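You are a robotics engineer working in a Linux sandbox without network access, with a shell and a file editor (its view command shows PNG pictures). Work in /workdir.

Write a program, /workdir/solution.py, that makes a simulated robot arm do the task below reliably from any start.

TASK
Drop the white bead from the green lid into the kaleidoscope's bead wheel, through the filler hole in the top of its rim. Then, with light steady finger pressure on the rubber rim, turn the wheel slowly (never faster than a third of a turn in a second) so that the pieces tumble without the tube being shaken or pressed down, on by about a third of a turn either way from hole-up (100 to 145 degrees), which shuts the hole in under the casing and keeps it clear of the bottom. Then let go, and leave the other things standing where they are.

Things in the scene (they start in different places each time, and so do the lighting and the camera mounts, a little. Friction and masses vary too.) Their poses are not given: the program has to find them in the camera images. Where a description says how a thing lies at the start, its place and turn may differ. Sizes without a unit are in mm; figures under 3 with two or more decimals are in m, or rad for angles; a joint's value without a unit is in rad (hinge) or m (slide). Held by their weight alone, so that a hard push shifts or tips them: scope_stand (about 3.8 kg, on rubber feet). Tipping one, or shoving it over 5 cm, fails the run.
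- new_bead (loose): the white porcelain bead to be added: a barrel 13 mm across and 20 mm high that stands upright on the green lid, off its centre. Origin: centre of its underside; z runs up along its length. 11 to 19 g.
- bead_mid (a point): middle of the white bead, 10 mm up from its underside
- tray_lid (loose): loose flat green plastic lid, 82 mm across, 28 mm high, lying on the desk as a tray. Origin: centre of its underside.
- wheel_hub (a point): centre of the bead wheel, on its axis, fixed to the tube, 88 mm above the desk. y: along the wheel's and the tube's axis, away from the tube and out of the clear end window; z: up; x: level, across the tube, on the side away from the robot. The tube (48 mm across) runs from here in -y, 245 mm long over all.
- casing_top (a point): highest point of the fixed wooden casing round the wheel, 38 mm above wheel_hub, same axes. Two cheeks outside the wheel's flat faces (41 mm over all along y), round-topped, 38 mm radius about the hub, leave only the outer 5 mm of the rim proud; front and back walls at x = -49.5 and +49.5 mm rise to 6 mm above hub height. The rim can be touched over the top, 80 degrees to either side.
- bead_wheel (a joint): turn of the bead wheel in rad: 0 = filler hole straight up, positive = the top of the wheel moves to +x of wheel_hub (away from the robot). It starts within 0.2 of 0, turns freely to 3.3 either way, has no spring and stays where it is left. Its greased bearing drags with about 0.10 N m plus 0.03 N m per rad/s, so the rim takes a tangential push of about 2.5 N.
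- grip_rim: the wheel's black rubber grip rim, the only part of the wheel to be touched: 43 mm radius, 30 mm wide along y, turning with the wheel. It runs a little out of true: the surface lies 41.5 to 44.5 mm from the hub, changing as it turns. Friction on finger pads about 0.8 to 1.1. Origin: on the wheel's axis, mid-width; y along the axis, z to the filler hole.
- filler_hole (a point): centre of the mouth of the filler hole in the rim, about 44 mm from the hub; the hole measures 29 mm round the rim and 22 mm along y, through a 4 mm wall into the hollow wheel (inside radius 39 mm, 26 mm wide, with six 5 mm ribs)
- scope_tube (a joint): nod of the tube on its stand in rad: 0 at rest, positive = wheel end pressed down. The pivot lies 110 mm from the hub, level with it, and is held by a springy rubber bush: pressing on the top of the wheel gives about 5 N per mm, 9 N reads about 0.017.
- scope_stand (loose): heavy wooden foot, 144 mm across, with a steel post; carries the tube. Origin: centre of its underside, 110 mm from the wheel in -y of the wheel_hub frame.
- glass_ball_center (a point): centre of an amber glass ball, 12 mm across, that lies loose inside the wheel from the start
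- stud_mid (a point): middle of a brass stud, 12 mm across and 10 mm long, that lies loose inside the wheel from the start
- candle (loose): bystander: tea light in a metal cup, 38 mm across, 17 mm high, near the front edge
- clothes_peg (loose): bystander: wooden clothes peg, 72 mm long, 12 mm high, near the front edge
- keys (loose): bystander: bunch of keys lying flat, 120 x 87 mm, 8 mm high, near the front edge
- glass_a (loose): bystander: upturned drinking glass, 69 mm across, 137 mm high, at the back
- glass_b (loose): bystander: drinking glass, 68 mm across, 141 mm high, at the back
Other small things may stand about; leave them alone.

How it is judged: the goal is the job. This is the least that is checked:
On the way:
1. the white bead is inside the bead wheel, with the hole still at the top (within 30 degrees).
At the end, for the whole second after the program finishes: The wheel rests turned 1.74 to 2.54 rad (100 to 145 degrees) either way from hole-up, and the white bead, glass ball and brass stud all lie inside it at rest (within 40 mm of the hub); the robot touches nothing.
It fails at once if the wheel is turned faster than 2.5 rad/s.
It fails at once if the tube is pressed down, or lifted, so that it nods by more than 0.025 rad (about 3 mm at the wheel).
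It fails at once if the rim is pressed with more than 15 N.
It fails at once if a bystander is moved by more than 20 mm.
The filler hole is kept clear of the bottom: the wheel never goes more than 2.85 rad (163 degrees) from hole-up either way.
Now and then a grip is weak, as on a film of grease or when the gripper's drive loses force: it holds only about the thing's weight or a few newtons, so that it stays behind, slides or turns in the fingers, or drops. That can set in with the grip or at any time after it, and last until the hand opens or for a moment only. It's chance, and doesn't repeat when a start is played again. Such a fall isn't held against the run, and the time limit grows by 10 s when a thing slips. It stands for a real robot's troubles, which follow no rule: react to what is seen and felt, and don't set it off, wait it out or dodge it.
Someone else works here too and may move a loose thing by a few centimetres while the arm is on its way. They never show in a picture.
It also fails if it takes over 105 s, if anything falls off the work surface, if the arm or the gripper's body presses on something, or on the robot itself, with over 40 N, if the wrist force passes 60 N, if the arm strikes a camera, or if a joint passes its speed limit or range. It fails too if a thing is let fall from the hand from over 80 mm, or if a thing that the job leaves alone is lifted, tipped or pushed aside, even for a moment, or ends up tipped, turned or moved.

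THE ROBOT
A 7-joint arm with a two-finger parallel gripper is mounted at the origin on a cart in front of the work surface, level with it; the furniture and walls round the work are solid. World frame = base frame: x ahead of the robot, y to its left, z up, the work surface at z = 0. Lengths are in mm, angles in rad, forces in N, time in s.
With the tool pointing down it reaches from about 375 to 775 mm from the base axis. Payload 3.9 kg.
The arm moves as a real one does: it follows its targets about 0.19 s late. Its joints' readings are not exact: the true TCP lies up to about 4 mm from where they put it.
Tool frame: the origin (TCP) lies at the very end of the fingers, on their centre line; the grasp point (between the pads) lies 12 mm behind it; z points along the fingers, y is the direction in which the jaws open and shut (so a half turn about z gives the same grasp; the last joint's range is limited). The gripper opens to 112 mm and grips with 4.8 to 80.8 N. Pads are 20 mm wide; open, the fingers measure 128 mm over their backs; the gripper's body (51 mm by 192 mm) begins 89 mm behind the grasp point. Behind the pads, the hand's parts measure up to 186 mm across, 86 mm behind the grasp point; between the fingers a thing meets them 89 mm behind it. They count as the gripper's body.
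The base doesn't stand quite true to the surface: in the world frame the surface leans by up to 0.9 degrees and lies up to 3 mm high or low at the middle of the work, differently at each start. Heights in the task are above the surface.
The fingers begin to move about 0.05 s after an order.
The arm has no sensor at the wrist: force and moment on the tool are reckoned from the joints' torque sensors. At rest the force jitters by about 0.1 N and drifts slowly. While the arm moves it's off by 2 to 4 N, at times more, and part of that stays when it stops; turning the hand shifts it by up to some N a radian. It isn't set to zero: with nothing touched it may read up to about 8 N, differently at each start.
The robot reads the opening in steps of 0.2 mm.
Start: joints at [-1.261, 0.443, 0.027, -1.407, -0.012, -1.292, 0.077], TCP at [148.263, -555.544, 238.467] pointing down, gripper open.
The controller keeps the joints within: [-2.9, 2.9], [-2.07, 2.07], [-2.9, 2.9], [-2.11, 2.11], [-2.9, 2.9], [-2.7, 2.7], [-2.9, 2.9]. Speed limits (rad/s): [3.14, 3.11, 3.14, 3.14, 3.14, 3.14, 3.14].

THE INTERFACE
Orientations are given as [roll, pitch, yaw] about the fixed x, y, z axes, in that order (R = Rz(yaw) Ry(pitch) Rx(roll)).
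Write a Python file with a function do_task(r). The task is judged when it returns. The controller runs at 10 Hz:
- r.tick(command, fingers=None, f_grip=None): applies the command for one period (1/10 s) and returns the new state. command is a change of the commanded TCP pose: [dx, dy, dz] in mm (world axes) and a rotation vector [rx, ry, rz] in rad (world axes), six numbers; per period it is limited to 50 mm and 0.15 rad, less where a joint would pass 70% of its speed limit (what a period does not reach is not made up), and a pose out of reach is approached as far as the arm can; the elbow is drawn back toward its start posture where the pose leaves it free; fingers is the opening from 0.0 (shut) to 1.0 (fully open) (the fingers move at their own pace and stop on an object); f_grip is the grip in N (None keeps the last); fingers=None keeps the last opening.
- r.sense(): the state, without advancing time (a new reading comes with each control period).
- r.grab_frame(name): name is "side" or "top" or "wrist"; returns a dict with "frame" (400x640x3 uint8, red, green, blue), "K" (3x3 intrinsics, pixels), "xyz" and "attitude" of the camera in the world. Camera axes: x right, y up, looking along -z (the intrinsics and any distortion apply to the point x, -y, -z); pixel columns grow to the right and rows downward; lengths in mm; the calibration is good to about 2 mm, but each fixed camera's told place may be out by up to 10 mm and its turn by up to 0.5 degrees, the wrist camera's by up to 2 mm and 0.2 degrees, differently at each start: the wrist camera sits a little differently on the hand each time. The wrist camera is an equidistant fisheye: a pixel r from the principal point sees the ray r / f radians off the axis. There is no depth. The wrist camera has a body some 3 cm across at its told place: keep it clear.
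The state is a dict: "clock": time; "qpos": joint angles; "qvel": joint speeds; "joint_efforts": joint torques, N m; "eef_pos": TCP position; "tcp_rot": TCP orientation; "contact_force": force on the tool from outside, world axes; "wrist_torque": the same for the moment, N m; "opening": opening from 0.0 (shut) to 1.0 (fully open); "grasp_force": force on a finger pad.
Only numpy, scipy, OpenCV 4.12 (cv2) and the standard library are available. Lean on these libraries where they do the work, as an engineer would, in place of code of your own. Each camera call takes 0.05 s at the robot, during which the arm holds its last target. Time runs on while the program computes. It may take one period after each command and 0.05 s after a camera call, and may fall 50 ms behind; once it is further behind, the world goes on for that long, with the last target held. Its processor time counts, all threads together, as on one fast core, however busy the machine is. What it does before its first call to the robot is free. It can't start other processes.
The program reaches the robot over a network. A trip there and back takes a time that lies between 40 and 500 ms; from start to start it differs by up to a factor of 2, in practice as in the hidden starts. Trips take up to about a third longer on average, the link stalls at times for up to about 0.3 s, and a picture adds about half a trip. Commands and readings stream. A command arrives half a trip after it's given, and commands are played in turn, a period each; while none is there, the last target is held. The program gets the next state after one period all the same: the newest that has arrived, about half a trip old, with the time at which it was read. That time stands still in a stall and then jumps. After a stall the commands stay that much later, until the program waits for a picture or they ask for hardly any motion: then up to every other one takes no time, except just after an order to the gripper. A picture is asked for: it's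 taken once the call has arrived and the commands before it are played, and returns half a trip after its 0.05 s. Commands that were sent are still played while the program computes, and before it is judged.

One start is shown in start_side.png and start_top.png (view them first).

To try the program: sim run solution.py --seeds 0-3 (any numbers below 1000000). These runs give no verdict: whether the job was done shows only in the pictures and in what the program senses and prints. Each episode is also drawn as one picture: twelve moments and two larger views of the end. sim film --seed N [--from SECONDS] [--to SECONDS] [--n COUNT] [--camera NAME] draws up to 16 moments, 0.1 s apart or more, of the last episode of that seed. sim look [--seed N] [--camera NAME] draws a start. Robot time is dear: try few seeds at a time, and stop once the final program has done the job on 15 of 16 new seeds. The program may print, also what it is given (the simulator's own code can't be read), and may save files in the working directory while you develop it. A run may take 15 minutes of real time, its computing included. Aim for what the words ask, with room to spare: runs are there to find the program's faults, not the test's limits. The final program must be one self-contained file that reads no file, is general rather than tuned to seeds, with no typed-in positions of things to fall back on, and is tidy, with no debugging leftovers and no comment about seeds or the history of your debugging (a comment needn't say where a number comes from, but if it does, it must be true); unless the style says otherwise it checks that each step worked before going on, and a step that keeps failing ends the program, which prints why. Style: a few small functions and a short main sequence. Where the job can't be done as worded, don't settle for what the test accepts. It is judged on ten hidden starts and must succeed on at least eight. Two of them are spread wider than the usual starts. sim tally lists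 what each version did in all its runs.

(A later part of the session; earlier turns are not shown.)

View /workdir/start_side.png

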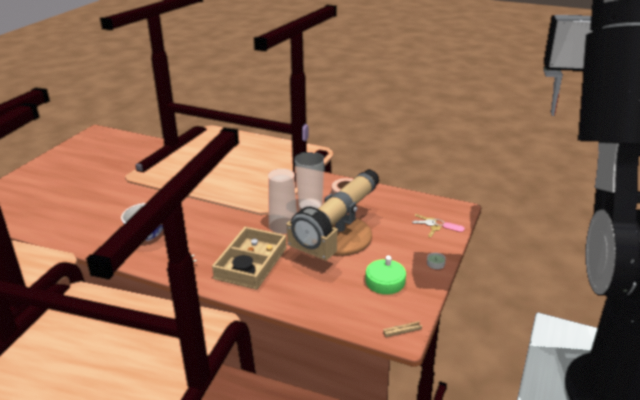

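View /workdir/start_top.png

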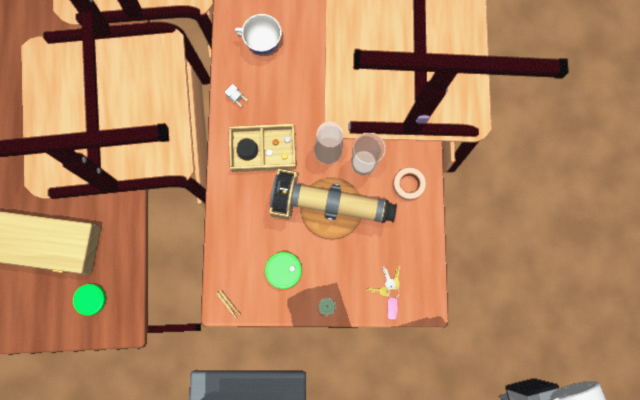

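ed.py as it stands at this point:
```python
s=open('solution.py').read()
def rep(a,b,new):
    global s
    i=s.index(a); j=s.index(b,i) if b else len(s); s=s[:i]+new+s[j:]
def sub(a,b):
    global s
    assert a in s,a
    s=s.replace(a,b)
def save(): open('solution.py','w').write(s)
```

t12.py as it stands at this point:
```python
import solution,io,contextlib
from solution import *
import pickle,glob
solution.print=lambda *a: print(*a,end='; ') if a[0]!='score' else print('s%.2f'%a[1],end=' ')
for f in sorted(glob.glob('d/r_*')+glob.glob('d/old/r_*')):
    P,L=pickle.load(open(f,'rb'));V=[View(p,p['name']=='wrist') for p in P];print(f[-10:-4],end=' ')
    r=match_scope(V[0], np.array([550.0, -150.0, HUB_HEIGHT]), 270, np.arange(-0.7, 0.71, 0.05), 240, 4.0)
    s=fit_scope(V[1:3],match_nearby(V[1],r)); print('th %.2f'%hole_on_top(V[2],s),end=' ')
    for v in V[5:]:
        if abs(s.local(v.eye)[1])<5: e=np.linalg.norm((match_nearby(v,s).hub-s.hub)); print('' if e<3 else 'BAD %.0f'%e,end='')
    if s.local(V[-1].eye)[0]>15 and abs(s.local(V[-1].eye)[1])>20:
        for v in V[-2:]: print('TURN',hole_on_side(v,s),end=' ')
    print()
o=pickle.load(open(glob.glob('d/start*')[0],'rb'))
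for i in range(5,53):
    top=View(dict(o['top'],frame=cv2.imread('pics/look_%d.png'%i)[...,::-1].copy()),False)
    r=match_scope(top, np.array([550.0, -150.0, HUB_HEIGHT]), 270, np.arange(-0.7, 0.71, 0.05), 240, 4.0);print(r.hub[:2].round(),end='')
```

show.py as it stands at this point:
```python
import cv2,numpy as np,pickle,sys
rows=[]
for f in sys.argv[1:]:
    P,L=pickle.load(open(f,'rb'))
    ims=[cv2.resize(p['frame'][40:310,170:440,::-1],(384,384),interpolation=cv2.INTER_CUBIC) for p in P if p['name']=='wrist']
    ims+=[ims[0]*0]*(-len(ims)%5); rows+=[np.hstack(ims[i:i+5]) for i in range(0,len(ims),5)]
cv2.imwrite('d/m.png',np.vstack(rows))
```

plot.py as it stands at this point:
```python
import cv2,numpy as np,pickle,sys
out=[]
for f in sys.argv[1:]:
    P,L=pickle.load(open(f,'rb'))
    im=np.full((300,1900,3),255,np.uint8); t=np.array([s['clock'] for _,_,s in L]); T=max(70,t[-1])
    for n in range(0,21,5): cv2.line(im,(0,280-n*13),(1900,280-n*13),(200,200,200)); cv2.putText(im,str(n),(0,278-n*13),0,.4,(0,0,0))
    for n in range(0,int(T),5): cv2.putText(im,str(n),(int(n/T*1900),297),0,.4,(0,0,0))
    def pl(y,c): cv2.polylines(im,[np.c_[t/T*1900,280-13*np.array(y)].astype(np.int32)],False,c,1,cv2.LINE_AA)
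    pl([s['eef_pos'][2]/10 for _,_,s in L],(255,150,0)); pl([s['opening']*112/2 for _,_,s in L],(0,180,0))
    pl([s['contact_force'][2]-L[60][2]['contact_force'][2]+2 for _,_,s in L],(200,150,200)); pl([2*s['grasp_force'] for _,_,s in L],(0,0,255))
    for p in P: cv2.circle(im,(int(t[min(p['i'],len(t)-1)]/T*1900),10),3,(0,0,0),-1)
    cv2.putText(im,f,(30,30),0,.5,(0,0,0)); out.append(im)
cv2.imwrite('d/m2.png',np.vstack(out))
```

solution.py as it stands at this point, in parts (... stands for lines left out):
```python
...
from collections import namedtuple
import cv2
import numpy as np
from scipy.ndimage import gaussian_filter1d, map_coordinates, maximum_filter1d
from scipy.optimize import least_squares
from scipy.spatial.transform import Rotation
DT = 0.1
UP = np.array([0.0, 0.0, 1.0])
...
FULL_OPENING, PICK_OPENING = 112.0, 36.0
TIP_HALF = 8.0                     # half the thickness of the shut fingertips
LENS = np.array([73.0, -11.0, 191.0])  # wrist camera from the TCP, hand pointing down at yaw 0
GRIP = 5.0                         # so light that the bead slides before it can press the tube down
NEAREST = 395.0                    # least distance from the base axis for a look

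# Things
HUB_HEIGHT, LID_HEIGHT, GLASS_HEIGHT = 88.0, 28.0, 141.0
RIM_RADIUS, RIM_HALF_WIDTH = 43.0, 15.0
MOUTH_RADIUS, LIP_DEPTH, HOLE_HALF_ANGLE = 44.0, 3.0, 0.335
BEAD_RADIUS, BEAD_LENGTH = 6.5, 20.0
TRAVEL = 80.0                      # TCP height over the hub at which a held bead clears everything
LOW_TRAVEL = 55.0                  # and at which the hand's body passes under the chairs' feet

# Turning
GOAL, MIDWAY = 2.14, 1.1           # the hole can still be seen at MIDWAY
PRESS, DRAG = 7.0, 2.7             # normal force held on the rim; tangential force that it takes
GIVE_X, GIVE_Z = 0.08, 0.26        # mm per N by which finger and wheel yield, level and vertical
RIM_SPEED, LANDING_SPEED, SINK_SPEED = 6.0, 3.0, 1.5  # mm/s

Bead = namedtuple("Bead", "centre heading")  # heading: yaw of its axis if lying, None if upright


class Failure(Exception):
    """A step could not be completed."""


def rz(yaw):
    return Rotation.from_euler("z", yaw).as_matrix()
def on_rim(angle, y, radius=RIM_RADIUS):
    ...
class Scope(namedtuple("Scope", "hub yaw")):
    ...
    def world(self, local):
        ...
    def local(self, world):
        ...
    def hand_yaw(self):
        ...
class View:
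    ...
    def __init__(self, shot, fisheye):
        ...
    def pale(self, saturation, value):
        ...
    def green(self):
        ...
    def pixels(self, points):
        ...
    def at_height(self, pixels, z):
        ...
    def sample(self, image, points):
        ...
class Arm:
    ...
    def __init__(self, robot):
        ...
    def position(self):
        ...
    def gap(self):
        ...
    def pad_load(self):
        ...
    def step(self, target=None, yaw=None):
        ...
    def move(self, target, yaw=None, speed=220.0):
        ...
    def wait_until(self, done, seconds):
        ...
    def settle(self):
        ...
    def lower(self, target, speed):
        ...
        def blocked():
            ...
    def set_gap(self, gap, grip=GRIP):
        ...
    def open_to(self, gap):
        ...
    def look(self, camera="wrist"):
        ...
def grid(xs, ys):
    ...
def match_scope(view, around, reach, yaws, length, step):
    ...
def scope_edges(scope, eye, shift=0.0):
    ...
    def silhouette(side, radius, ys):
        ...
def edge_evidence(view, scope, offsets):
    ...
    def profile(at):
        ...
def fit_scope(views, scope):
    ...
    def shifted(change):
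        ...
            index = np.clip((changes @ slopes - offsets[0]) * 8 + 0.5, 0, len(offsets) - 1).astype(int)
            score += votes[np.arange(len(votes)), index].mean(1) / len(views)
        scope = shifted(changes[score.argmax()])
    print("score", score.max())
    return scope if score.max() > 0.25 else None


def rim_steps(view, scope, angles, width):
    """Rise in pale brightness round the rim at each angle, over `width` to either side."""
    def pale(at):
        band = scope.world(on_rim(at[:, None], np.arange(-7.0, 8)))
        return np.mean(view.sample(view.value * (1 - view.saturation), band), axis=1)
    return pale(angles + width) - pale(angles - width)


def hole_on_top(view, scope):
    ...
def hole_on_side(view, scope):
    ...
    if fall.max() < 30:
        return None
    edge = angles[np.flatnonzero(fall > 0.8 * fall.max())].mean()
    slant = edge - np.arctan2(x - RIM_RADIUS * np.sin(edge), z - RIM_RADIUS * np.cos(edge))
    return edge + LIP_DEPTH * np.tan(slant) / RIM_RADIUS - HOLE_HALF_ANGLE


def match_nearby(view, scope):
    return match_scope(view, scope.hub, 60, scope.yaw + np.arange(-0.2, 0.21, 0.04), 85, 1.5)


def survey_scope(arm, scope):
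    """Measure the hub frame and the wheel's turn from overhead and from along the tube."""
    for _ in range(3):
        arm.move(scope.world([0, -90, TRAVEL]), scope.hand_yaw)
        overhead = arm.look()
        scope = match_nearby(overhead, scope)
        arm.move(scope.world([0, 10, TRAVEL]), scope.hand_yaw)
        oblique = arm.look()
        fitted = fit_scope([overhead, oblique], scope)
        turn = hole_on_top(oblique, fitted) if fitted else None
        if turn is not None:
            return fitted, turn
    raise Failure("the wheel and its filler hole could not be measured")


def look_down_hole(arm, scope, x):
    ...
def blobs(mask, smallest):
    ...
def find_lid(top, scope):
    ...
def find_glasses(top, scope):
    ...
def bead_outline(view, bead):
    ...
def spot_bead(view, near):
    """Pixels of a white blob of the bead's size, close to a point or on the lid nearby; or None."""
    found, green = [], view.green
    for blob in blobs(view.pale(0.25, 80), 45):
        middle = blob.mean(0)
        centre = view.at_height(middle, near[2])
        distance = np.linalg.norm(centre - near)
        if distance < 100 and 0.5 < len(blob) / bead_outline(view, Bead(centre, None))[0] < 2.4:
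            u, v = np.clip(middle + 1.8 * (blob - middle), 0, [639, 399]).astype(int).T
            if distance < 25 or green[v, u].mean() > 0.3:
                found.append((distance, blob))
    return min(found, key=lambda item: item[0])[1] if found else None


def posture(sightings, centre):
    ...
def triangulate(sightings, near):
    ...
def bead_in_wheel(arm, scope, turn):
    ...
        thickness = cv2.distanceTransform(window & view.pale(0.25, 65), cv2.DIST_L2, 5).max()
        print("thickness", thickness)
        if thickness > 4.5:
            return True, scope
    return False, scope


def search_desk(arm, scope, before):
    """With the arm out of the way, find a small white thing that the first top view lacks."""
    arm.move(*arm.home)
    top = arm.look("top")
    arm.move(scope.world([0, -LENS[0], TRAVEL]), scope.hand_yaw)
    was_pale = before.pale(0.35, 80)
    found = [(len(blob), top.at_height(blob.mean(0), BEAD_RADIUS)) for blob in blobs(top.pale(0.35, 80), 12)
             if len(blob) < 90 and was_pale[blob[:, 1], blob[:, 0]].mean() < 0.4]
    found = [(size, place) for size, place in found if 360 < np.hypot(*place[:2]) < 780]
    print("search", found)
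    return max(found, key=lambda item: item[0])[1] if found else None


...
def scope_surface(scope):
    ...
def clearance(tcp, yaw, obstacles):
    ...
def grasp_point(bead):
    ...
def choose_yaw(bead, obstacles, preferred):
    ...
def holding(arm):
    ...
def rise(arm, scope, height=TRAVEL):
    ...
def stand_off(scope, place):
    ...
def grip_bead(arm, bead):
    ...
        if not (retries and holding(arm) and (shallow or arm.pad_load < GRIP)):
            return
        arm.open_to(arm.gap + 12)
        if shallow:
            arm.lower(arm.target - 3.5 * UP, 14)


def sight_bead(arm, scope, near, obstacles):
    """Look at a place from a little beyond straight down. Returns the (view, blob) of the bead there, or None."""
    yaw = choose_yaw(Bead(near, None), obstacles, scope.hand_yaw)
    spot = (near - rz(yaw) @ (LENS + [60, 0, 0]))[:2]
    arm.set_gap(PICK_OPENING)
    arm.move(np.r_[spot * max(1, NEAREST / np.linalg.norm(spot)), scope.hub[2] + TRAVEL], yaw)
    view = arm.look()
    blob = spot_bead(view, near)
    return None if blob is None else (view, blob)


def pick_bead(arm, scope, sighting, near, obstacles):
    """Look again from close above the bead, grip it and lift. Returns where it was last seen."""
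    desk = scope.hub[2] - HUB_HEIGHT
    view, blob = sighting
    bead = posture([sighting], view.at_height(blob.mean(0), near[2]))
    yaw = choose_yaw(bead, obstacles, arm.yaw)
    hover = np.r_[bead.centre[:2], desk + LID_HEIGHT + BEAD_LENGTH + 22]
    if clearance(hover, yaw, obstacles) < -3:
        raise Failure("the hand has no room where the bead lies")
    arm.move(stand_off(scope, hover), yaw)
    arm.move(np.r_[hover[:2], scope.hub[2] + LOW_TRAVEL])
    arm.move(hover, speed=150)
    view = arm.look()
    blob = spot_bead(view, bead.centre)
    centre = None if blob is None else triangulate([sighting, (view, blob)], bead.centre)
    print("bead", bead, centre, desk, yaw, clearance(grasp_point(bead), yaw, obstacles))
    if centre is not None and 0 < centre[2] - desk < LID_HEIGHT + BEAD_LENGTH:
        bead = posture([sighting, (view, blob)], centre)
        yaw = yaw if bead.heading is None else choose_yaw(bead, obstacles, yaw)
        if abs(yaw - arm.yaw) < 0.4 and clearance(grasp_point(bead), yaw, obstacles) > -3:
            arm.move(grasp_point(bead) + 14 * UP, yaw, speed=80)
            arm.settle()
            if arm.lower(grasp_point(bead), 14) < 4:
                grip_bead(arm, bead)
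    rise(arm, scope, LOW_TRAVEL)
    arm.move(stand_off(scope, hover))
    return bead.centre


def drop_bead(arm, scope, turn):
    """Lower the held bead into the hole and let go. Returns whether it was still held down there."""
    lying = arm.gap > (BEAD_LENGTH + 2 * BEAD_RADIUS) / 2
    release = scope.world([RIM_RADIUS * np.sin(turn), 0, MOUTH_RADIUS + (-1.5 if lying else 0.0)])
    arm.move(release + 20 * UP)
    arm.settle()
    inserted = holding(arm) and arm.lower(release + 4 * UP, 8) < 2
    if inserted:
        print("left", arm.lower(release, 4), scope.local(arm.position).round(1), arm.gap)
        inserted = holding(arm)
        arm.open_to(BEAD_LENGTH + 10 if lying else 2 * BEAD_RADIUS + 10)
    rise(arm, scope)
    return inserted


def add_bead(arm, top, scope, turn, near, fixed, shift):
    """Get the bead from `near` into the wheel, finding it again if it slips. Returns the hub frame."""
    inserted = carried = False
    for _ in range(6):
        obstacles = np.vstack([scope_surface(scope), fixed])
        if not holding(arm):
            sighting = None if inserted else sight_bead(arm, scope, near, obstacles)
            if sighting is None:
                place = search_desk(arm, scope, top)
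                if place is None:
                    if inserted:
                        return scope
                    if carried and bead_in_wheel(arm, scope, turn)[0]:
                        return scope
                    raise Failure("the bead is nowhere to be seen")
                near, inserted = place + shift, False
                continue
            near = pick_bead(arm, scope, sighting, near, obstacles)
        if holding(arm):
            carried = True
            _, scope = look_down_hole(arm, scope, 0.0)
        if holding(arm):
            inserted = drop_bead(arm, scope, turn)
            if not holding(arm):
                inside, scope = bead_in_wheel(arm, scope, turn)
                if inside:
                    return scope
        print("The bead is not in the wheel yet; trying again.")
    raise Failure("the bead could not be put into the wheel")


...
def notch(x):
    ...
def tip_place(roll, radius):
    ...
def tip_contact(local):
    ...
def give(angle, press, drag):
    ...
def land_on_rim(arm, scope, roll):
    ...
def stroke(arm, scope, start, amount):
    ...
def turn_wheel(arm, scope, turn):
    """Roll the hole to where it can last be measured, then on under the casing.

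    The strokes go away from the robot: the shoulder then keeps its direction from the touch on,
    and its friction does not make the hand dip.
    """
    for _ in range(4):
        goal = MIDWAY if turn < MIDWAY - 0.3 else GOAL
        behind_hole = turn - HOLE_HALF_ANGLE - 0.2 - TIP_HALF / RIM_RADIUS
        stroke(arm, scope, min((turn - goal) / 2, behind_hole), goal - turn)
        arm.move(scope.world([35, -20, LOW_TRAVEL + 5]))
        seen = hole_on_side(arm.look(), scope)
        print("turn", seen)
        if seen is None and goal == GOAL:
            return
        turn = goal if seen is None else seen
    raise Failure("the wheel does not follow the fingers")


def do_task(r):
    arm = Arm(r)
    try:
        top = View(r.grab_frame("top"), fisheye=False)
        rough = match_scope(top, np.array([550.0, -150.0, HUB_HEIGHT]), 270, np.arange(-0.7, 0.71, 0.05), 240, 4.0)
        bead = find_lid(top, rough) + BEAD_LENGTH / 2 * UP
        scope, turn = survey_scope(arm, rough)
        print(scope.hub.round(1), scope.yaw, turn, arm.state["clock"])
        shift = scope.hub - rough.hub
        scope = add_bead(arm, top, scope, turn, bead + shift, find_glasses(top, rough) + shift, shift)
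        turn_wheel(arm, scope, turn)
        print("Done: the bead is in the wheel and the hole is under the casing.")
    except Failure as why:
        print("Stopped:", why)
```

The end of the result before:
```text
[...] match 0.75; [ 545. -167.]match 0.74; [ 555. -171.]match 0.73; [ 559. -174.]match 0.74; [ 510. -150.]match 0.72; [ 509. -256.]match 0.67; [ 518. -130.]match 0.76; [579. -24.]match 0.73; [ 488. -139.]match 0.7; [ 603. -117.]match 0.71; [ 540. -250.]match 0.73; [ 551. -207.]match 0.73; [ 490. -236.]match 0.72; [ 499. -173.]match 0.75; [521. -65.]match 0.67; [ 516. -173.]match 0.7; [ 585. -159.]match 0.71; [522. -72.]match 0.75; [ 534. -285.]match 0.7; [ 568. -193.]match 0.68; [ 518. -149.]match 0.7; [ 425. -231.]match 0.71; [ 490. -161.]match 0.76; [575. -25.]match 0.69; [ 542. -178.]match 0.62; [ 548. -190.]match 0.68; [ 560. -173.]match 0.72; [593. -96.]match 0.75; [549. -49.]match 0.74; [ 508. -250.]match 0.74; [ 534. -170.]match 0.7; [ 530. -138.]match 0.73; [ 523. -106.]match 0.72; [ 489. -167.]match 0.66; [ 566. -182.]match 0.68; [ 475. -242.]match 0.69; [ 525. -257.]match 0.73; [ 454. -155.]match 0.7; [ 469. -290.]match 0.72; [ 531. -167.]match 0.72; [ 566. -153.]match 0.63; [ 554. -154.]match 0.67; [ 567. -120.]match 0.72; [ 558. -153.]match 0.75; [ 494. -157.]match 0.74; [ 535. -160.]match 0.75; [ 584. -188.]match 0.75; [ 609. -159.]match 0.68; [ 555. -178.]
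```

```bash
cd /workdir; python3 - <<'E'
from ed import *
rep('def rim_steps','def match_nearby','''def rim_steps(view, scope, angles, ys):
    """Rise in pale brightness round the rim at each angle, averaged over the places `ys` along it."""
    paleness = view.value * (1 - view.saturation)
    after, before = (view.sample(paleness, scope.world(on_rim(angles[:, None] + side, ys))) for side in (0.05, -0.05))
    return np.mean(after - before, axis=1)


def hole_on_top(view, scope):
    """The wheel's turn, from the patch of its pale inside seen from along the tube; or None."""
    turns, ys = np.arange(-0.45, 0.45, 0.005), np.arange(-7.0, 8)
    rise, fall = rim_steps(view, scope, turns - 0.305, ys), -rim_steps(view, scope, turns + 0.305, ys)
    contrast = np.sqrt(np.maximum(rise, 0) * np.maximum(fall, 0))
    print("top contrast", contrast.max().round())
    return turns[contrast.argmax()] if contrast.max() > 15 else None


def hole_on_side(view, scope):
    """The wheel's turn, from where the pale patch begins at the hole's trailing lip; or None."""
    angles = np.arange(-0.4, 1.3, 0.005)
    rise = rim_steps(view, scope, angles, np.arange(-9.0, -3))
    print("side contrast", rise.max().round(), angles[rise.argmax()].round(2))
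    if rise.max() < 25:
        return None
    lips = (rise == maximum_filter1d(rise, 21)) & (rise > 14) & (angles > angles[rise.argmax()] - 0.6)
    print("lip", rise[lips].round())
    return angles[lips][0] + HOLE_HALF_ANGLE


''')
sub("MOUTH_RADIUS, LIP_DEPTH, HOLE_HALF_ANGLE = 44.0, 3.0, 0.335","MOUTH_RADIUS, HOLE_HALF_ANGLE = 44.0, 0.335")
save()
E
python3 t12.py | sed -E 's/(\.[0-9]{2})[0-9]+/\1/g; s/match [0-9.]+; //g' | sed -n 11,16p
```

```text
089761 s0.51 top contrast 89.0; th 0.16 side contrast 89.0 0.78; lip [89. 36.]; TURN 1.11 side contrast 3.0 0.05; TURN None 
089960 s0.43 top contrast 45.0; th 0.00 BAD 3side contrast 70.0 0.99; lip [39. 70.]; TURN 1.17 side contrast 9.0 -0.07; TURN None 
090325 s0.62 top contrast 68.0; th 0.08 side contrast 77.0 0.76; lip [77.]; TURN 1.09 side contrast 3.0 1.14; TURN None 
090835 s0.50 top contrast 71.0; th 0.07 
167740 s0.48 top contrast 64.0; th 0.13 side contrast 72.0 0.77; lip [72. 38.]; TURN 1.10 side contrast 7.0 0.66; TURN None 
246347 s0.50 top contrast 91.0; th 0.12 side contrast 92.0 0.74; lip [92. 20.]; TURN 1.07 side contrast 4.0 1.04; TURN None
```

```bash
cd /workdir; python3 - <<'E'
from ed import *
sub("def hole_on_side(view, scope):","def hole_on_side(view, scope, least):")
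sub('''"""The wheel's turn, from where the pale patch begins at the hole's trailing lip; or None."""
    angles = np.arange(-0.4, 1.3, 0.005)''','''"""The wheel's turn, if over `least`, from the hole's trailing lip; None if out of sight."""
    angles = np.arange(least - HOLE_HALF_ANGLE, 1.3, 0.005)''')
sub("rise.max() < 25","rise.max() < 32"); sub("hole_on_side(arm.look(), scope)","hole_on_side(arm.look(), scope, turn - 0.2)")
save()
t=open('rec.txt').read()
t=t.replace("            st=r.tick(c,**k);","""            if s.log and s.n==0 and k['fingers']==0 and k['f_grip']<10 and s.log[-1][2]['grasp_force']>2 and COND: s.n=1
            if 0<s.n<5: s.n+=1; k=dict(k,fingers=.2)
            st=r.tick(c,**k);""").replace("s.log=[];","s.log=[]; s.n=0;")
open('recA.txt','w').write(t.replace('COND',"s.c[2]+238>58"))
open('recB.txt','w').write(t.replace('COND',"s.c[2]+238>150"))
E
mv d/r_* d/old; cat solution.py recA.txt > dev.py; sim run dev.py --seeds 17,2 | grep -v -e recheck -e match -e score;  cat solution.py recB.txt > dev.py; sim run dev.py --seeds 3,5 | grep -v -e recheck -e match -e score; python3 show.py d/r_*
```

```text
seed 17: ran (74.7 s, 0.25 s of it while the program computed)
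  peaks (forces smoothed over 0.04 s; joint_speed as a share of its limit): {'wrist_N': 7.83, 'joint_speed': 0.46}
  printed:
    d/r_220583323.pkl
    top contrast 70.0
    [498.1 -81.4  91.2] -0.04166666666666602 0.06500000000000045 6.0833
    bead Bead(centre=array([589.36711083,  -6.05640147,  41.25      ]), heading=None) [588.92154167  -7.51324265  46.08930346] 3.25 0.4819321089316328 28.59442478240488
    grip 10.892274754683319 9.209337780121132
    grip 12.076217662801069 9.997507665582823
    The bead is not in the wheel yet; trying again.
    bead Bead(centre=array([585.04828762,  -6.84089619,  46.08930346]), heading=None) [585.19450657  -7.41641082  46.56336894] 3.25 0.48193210893163285 32.784945702057506
    grip 10.655486173059767 9.234861317945615
    grip 12.076217662801069 9.997949207954662
    left 0.0 [ 3.3 -0.3 45. ] 12.076217662801069
    thickness 8.0
    touch 43.59246079054329 0.06708976288960788 45.7833
    side contrast 74.0 0.78
    lip [74. 33.]
    turn 1.1100000000000014
    touch 42.89906867103587 0.09439413226102183 63.0167
    side contrast 3.0 0.91
    turn None
    Done: the bead is in the wheel and the hole is under the casing.
seed 2: ran (68.39 s, 0.07 s of it while the program computed)
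  peaks (forces smoothed over 0.04 s; joint_speed as a share of its limit): {'wrist_N': 8.17, 'joint_speed': 0.26}
  printed:
    d/r_220583371.pkl
    top contrast 87.0
    [ 532.3 -184.8   88.2] -0.15999999999999948 0.11000000000000049 5.725
    bead Bead(centre=array([491.69124152, -60.08520274,  38.25      ]), heading=None) [492.14406468 -60.80959349  41.7532482 ] 0.25 1.410796326794897 66.62079299366548
    grip 12.076217662801069 10.041667612349556
    The bead is not in the wheel yet; trying again.
    bead Bead(centre=array([489.73235725, -60.23723771,  41.7532482 ]), heading=None) [490.47045417 -60.4600693   41.9272425 ] 0.25 1.410796326794897 66.15861399415698
    grip 11.839429081177519 9.966715875821137
    left 0.0 [ 4.8 -0.5 45.2] 11.839429081177519
    thickness 8.196899
    touch 44.16370851470635 0.04005345167110119 40.2583
    side contrast 67.0 0.79
    lip [67. 22.]
    turn 1.1200000000000014
    touch 43.31275149923125 0.07845694011935295 56.9583
    side contrast 3.0 0.89
    turn None
    Done: the bead is in the wheel and the hole is under the casing.
seed 2 drawn, picture: /workdir/pics/film_22_2.png
seed 17 drawn, picture: /workdir/pics/film_22_17.png
2 run
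seed 3: ran (82.17 s, 0.22 s of it while the program computed)
  peaks (forces smoothed over 0.04 s; joint_speed as a share of its limit): {'wrist_N': 7.58, 'joint_speed': 0.41}
  printed:
    d/r_220823198.pkl
    top contrast 83.0
    [ 540.9 -180.    86.5] 0.04833333333333403 0.07500000000000046 6.125
    bead Bead(centre=array([478.24395478,   3.31796401,  36.5       ]), heading=None) [479.26891782   2.98138997  37.51995617] -1.5 1.6191296601282306 82.0450788108704
    grip 11.839429081177519 10.042306455798098
    The bead is not in the wheel yet; trying again.
    search [(52, array([536.56198421, -62.49147073,   6.5       ]))]
    bead Bead(centre=array([536.648646  , -51.95673396,   5.        ]), heading=np.float64(2.58)) [537.21784709 -51.95323005   3.28106037] -1.5 1.0092036732051035 31.210062995571775
    grip 19.89024085637823 10.005001038096367
    left 0.0 [ 3.2 -0.4 43.6] 19.89024085637823
    thickness 8.0
    touch 43.130447244722944 0.08451565830838292 52.9
    side contrast 83.0 0.77
    lip [83.]
    turn 1.1050000000000015
    touch 42.32369211743445 0.12344199704784492 70.6417
    side contrast 2.0 0.91
    turn None
    Done: the bead is in the wheel and the hole is under the casing.
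seed 5: ran (34.48 s, 0.13 s of it while the program computed)
  peaks (forces smoothed over 0.04 s; joint_speed as a share of its limit): {'wrist_N': 3.05, 'joint_speed': 0.29}
  printed:
    d/r_220822396.pkl
    top contrast 64.0
    [ 498.3 -271.5   86.5] -0.07666666666666605 0.030000000000000415 6.2667
    bead Bead(centre=array([457.68375971, -37.35755157,  36.5       ]), heading=None) [457.99965479 -38.34641907  41.95099914] -1.5 1.4941296601282306 119.39019770542961
    grip 12.076217662801069 10.03159072726703
    The bead is not in the wheel yet; trying again.
    search []
    thickness 3.0
    thickness 4.0
    thickness 4.0
    Stopped: the bead is nowhere to be seen
seed 3 drawn, picture: /workdir/pics/film_24_3.png
seed 5 drawn, picture: /workdir/pics/film_24_5.png
2 run
```

View /workdir/pics/film_24_5.png

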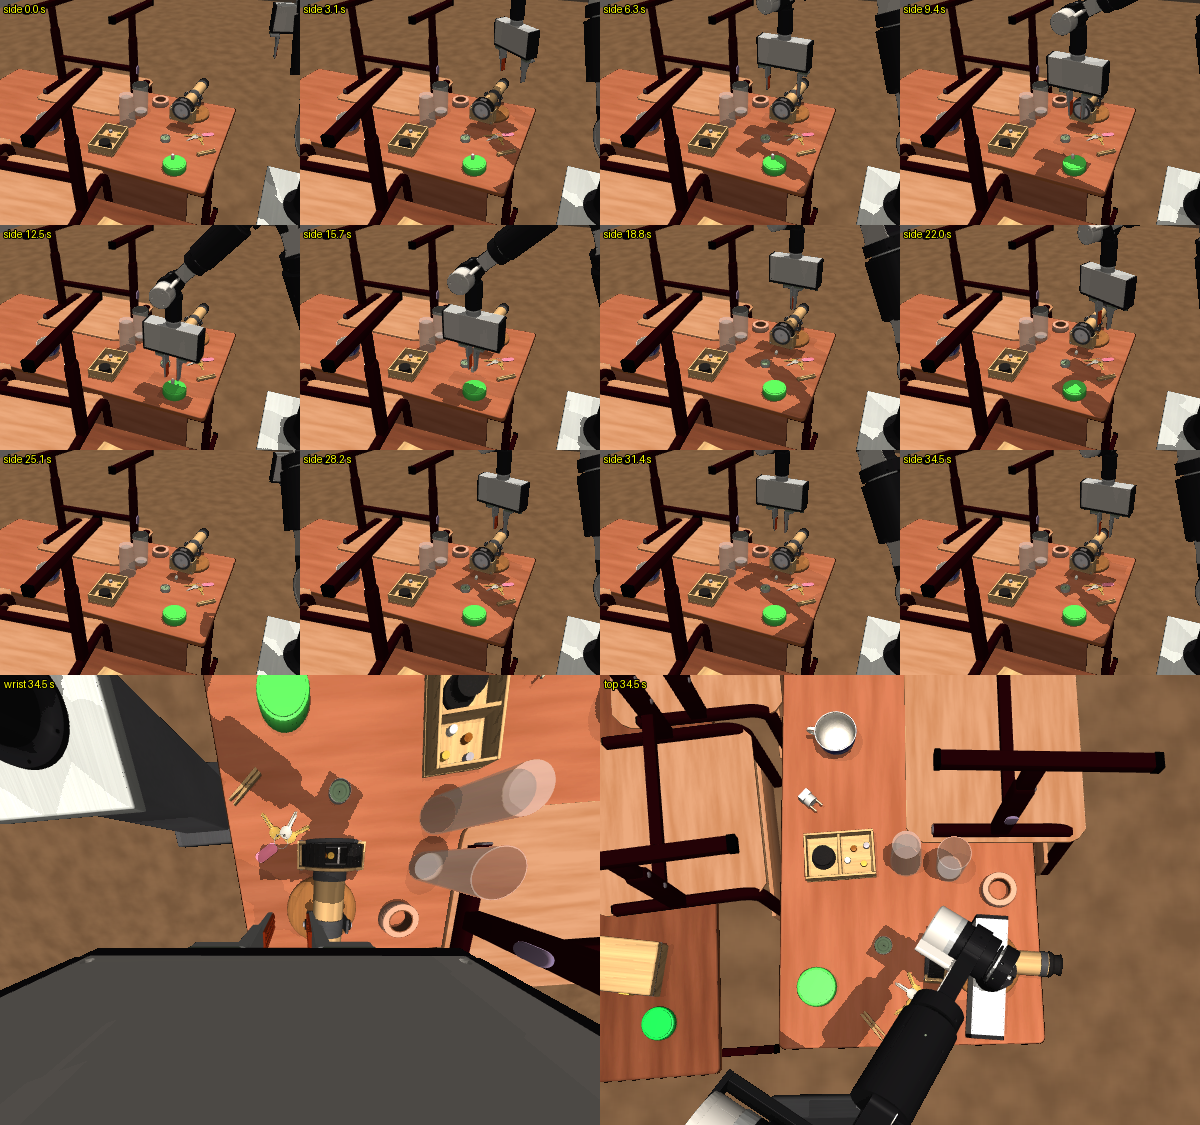

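```bash
cd /workdir; python3 - <<'E'
from ed import *
import ed,re
sub('''        print("left", arm.lower(release, 4), scope.local(arm.position).round(1), arm.gap)\n''','''        arm.lower(release, 4)\n''')
ed.s=re.sub(r'\n *print\("(score|match|recheck|top contrast|side contrast|lip|thickness|search|grip|bead|touch|turn)".*','',ed.s)
sub("hole_on_top(oblique, fitted) if fitted else None","hole_on_top(oblique, fit_scope([oblique], fitted) or fitted) if fitted else None")
sub("arm.lower(release + 4 * UP, 8)","arm.lower(release + 4 * UP, 6)"); sub("arm.move(release + 20 * UP)","arm.move(release + 19 * UP)")
sub('''if upright
''','''if upright
Desk = namedtuple("Desk", "top shift glasses")  # first top view, its offset from the wrist camera, obstacles
''')
sub("def search_desk(arm, scope, before):","def search_desk(arm, scope, desk):"); sub("before.pale(","desk.top.pale(")
sub("key=lambda item: item[0])[1] if found else None\n\n\n# ----","key=lambda item: item[0])[1] + desk.shift if found else None\n\n\n# ----")
rep('def sight_bead','def drop_bead','''def sight_bead(arm, scope, near, obstacles):
    """Look at a place from a little beyond straight down. Returns (view, blob) of the bead, or None."""
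    yaw = choose_yaw(Bead(near, None), obstacles, scope.hand_yaw)
    spot = (near - rz(yaw) @ (LENS + [60, 0, 0]))[:2]
    arm.set_gap(PICK_OPENING)
    arm.move(np.r_[spot * max(1, NEAREST / np.linalg.norm(spot)), scope.hub[2] + TRAVEL], yaw)
    view = arm.look()
    blob = spot_bead(view, near)
    return None if blob is None else (view, blob)


def hover_over(arm, scope, place, yaw):
    """Bring the fingertips to just above the height of a bead that stands on the lid."""
    arm.move(stand_off(scope, place), yaw)
    arm.move(np.r_[place[:2], scope.hub[2] + LOW_TRAVEL])
    arm.move(np.r_[place[:2], scope.hub[2] - HUB_HEIGHT + LID_HEIGHT + BEAD_LENGTH + 22], speed=150)


def withdraw(arm, scope):
    rise(arm, scope, LOW_TRAVEL)
    arm.move(stand_off(scope, arm.target))


def pick_bead(arm, scope, sighting, near, obstacles):
    """Look again from close above the bead and, if all is well, grip it. Returns where it was last seen."""
    view, blob = sighting
    bead = posture([sighting], view.at_height(blob.mean(0), near[2]))
    yaw = choose_yaw(bead, obstacles, arm.yaw)
    if clearance(grasp_point(bead), yaw, obstacles) < -3:
        raise Failure("the hand has no room where the bead lies")
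    hover_over(arm, scope, bead.centre, yaw)
    view = arm.look()
    blob = spot_bead(view, bead.centre)
    centre = None if blob is None else triangulate([sighting, (view, blob)], bead.centre)
    if centre is None or not 0 < centre[2] - scope.hub[2] + HUB_HEIGHT < LID_HEIGHT + BEAD_LENGTH:
        return bead
    bead = posture([sighting, (view, blob)], centre)
    yaw = yaw if bead.heading is None else choose_yaw(bead, obstacles, yaw)
    if abs(yaw - arm.yaw) < 0.4 and clearance(grasp_point(bead), yaw, obstacles) > -3:
        arm.move(grasp_point(bead) + 14 * UP, yaw, speed=80)
        arm.settle()
        if arm.lower(grasp_point(bead), 14) < 4:
            grip_bead(arm, bead)
    return bead


def put_back(arm, scope, place, yaw):
    """Set the held bead down where it was gripped."""
    hover_over(arm, scope, place, yaw)
    arm.move(place + 12 * UP, speed=80)
    arm.settle()
    arm.lower(place + UP, 10)
    arm.open_to(PICK_OPENING)
    withdraw(arm, scope)


''')
rep('def add_bead','# -----','''def add_bead(arm, scope, turn, desk, near):
    """Get the bead from `near` into the wheel, finding it again if it slips. Returns the hub frame."""
    inserted = False
    for _ in range(5):
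        obstacles = np.vstack([scope_surface(scope), desk.glasses])
        sighting = None if inserted else sight_bead(arm, scope, near, obstacles)
        if sighting is None:
            near = search_desk(arm, scope, desk)
            sighting = None if near is None else sight_bead(arm, scope, near, obstacles)
        if sighting is None:
            if inserted or bead_in_wheel(arm, scope, turn)[0]:  # a rib can hide it in there
                return scope
            raise Failure("the bead is nowhere to be seen")
        near, inserted = pick_bead(arm, scope, sighting, near, obstacles).centre, False
        gripped_at = (arm.target, arm.yaw)
        withdraw(arm, scope)
        if holding(arm):
            _, scope = look_down_hole(arm, scope, 0.0)
        if holding(arm):
            inserted = drop_bead(arm, scope, turn)
            if holding(arm):
                put_back(arm, scope, *gripped_at)
            else:
                inside, scope = bead_in_wheel(arm, scope, turn)
                if inside:
                    return scope
        print("The bead is not yet seen in the wheel; looking for it.")
    raise Failure("the bead could not be put into the wheel")


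''')
sub('''    """
    for _ in range(4):
        goal''','''    """
    arm.move(scope.world([0, -LENS[0] / 2, TRAVEL]), scope.hand_yaw)
    for _ in range(4):
        goal''')
sub("        turn = goal if seen is None else seen\n","        turn = goal if seen is None else seen\n        print(f\"The wheel stands at about {np.degrees(turn):.0f} degrees.\")\n")
rep('def do_task',None,'''def do_task(r):
    arm = Arm(r)
    try:
        top = View(r.grab_frame("top"), fisheye=False)
        rough = match_scope(top, WORK_CENTRE + HUB_HEIGHT * UP, WORK_REACH, np.arange(-0.7, 0.71, 0.05), 240, 4.0)
        lid = find_lid(top, rough)
        scope, turn = survey_scope(arm, rough)
        shift = scope.hub - rough.hub
        desk = Desk(top, shift, find_glasses(top, rough) + shift)
        scope = add_bead(arm, scope, turn, desk, lid + shift + BEAD_LENGTH / 2 * UP)
        turn_wheel(arm, scope, turn)
        print("Done: the bead is in the wheel and the hole is under the casing.")
    except Failure as why:
        print("Stopped:", why)
''')
sub("\n# Things\n","WORK_CENTRE, WORK_REACH = np.array([550.0, -150.0, 0.0]), 270.0  # the square searched for the wheel\n\n# Things\n")
sub("# normal force held on the rim;","# normal force aimed for on the rim;")
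save()
E
cat > hack.txt <<'E'

_drop,_stroke,_n=drop_bead,stroke,[0,0]
def drop_bead(arm,scope,turn):
    _n[0]+=1
    return _drop(arm,Scope(scope.world([0,8,0]),scope.yaw) if _n[0]==1 else scope,turn)
def stroke(arm,scope,start,amount):
    _n[1]+=1
    return _stroke(arm,scope,-0.92 if _n[1]==1 else start,amount)
E
mv d/r_* d/old; cat solution.py hack.txt rec.txt > dev.py; sim run dev.py --seeds 8,9; python3 plot.py d/r_*
```

View /workdir/d/m2.png

```text
seed 8: ran (84.36 s, 0.68 s of it while the program computed)
  peaks (forces smoothed over 0.04 s; joint_speed as a share of its limit): {'wrist_N': 7.89, 'joint_speed': 0.27}
  printed:
    d/r_221074357.pkl
    The bead is not yet seen in the wheel; looking for it.
    The wheel stands at about 67 degrees.
    Done: the bead is in the wheel and the hole is under the casing.
seed 9: ran (87.72 s, 0.38 s of it while the program computed)
  peaks (forces smoothed over 0.04 s; joint_speed as a share of its limit): {'wrist_N': 7.73, 'joint_speed': 0.24}
  printed:
    d/r_221075687.pkl
    The bead is not yet seen in the wheel; looking for it.
    The wheel stands at about 66 degrees.
    Done: the bead is in the wheel and the hole is under the casing.
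seed 8 drawn, picture: /workdir/pics/film_26_8.png
seed 9 drawn, picture: /workdir/pics/film_26_9.png
2 run
```

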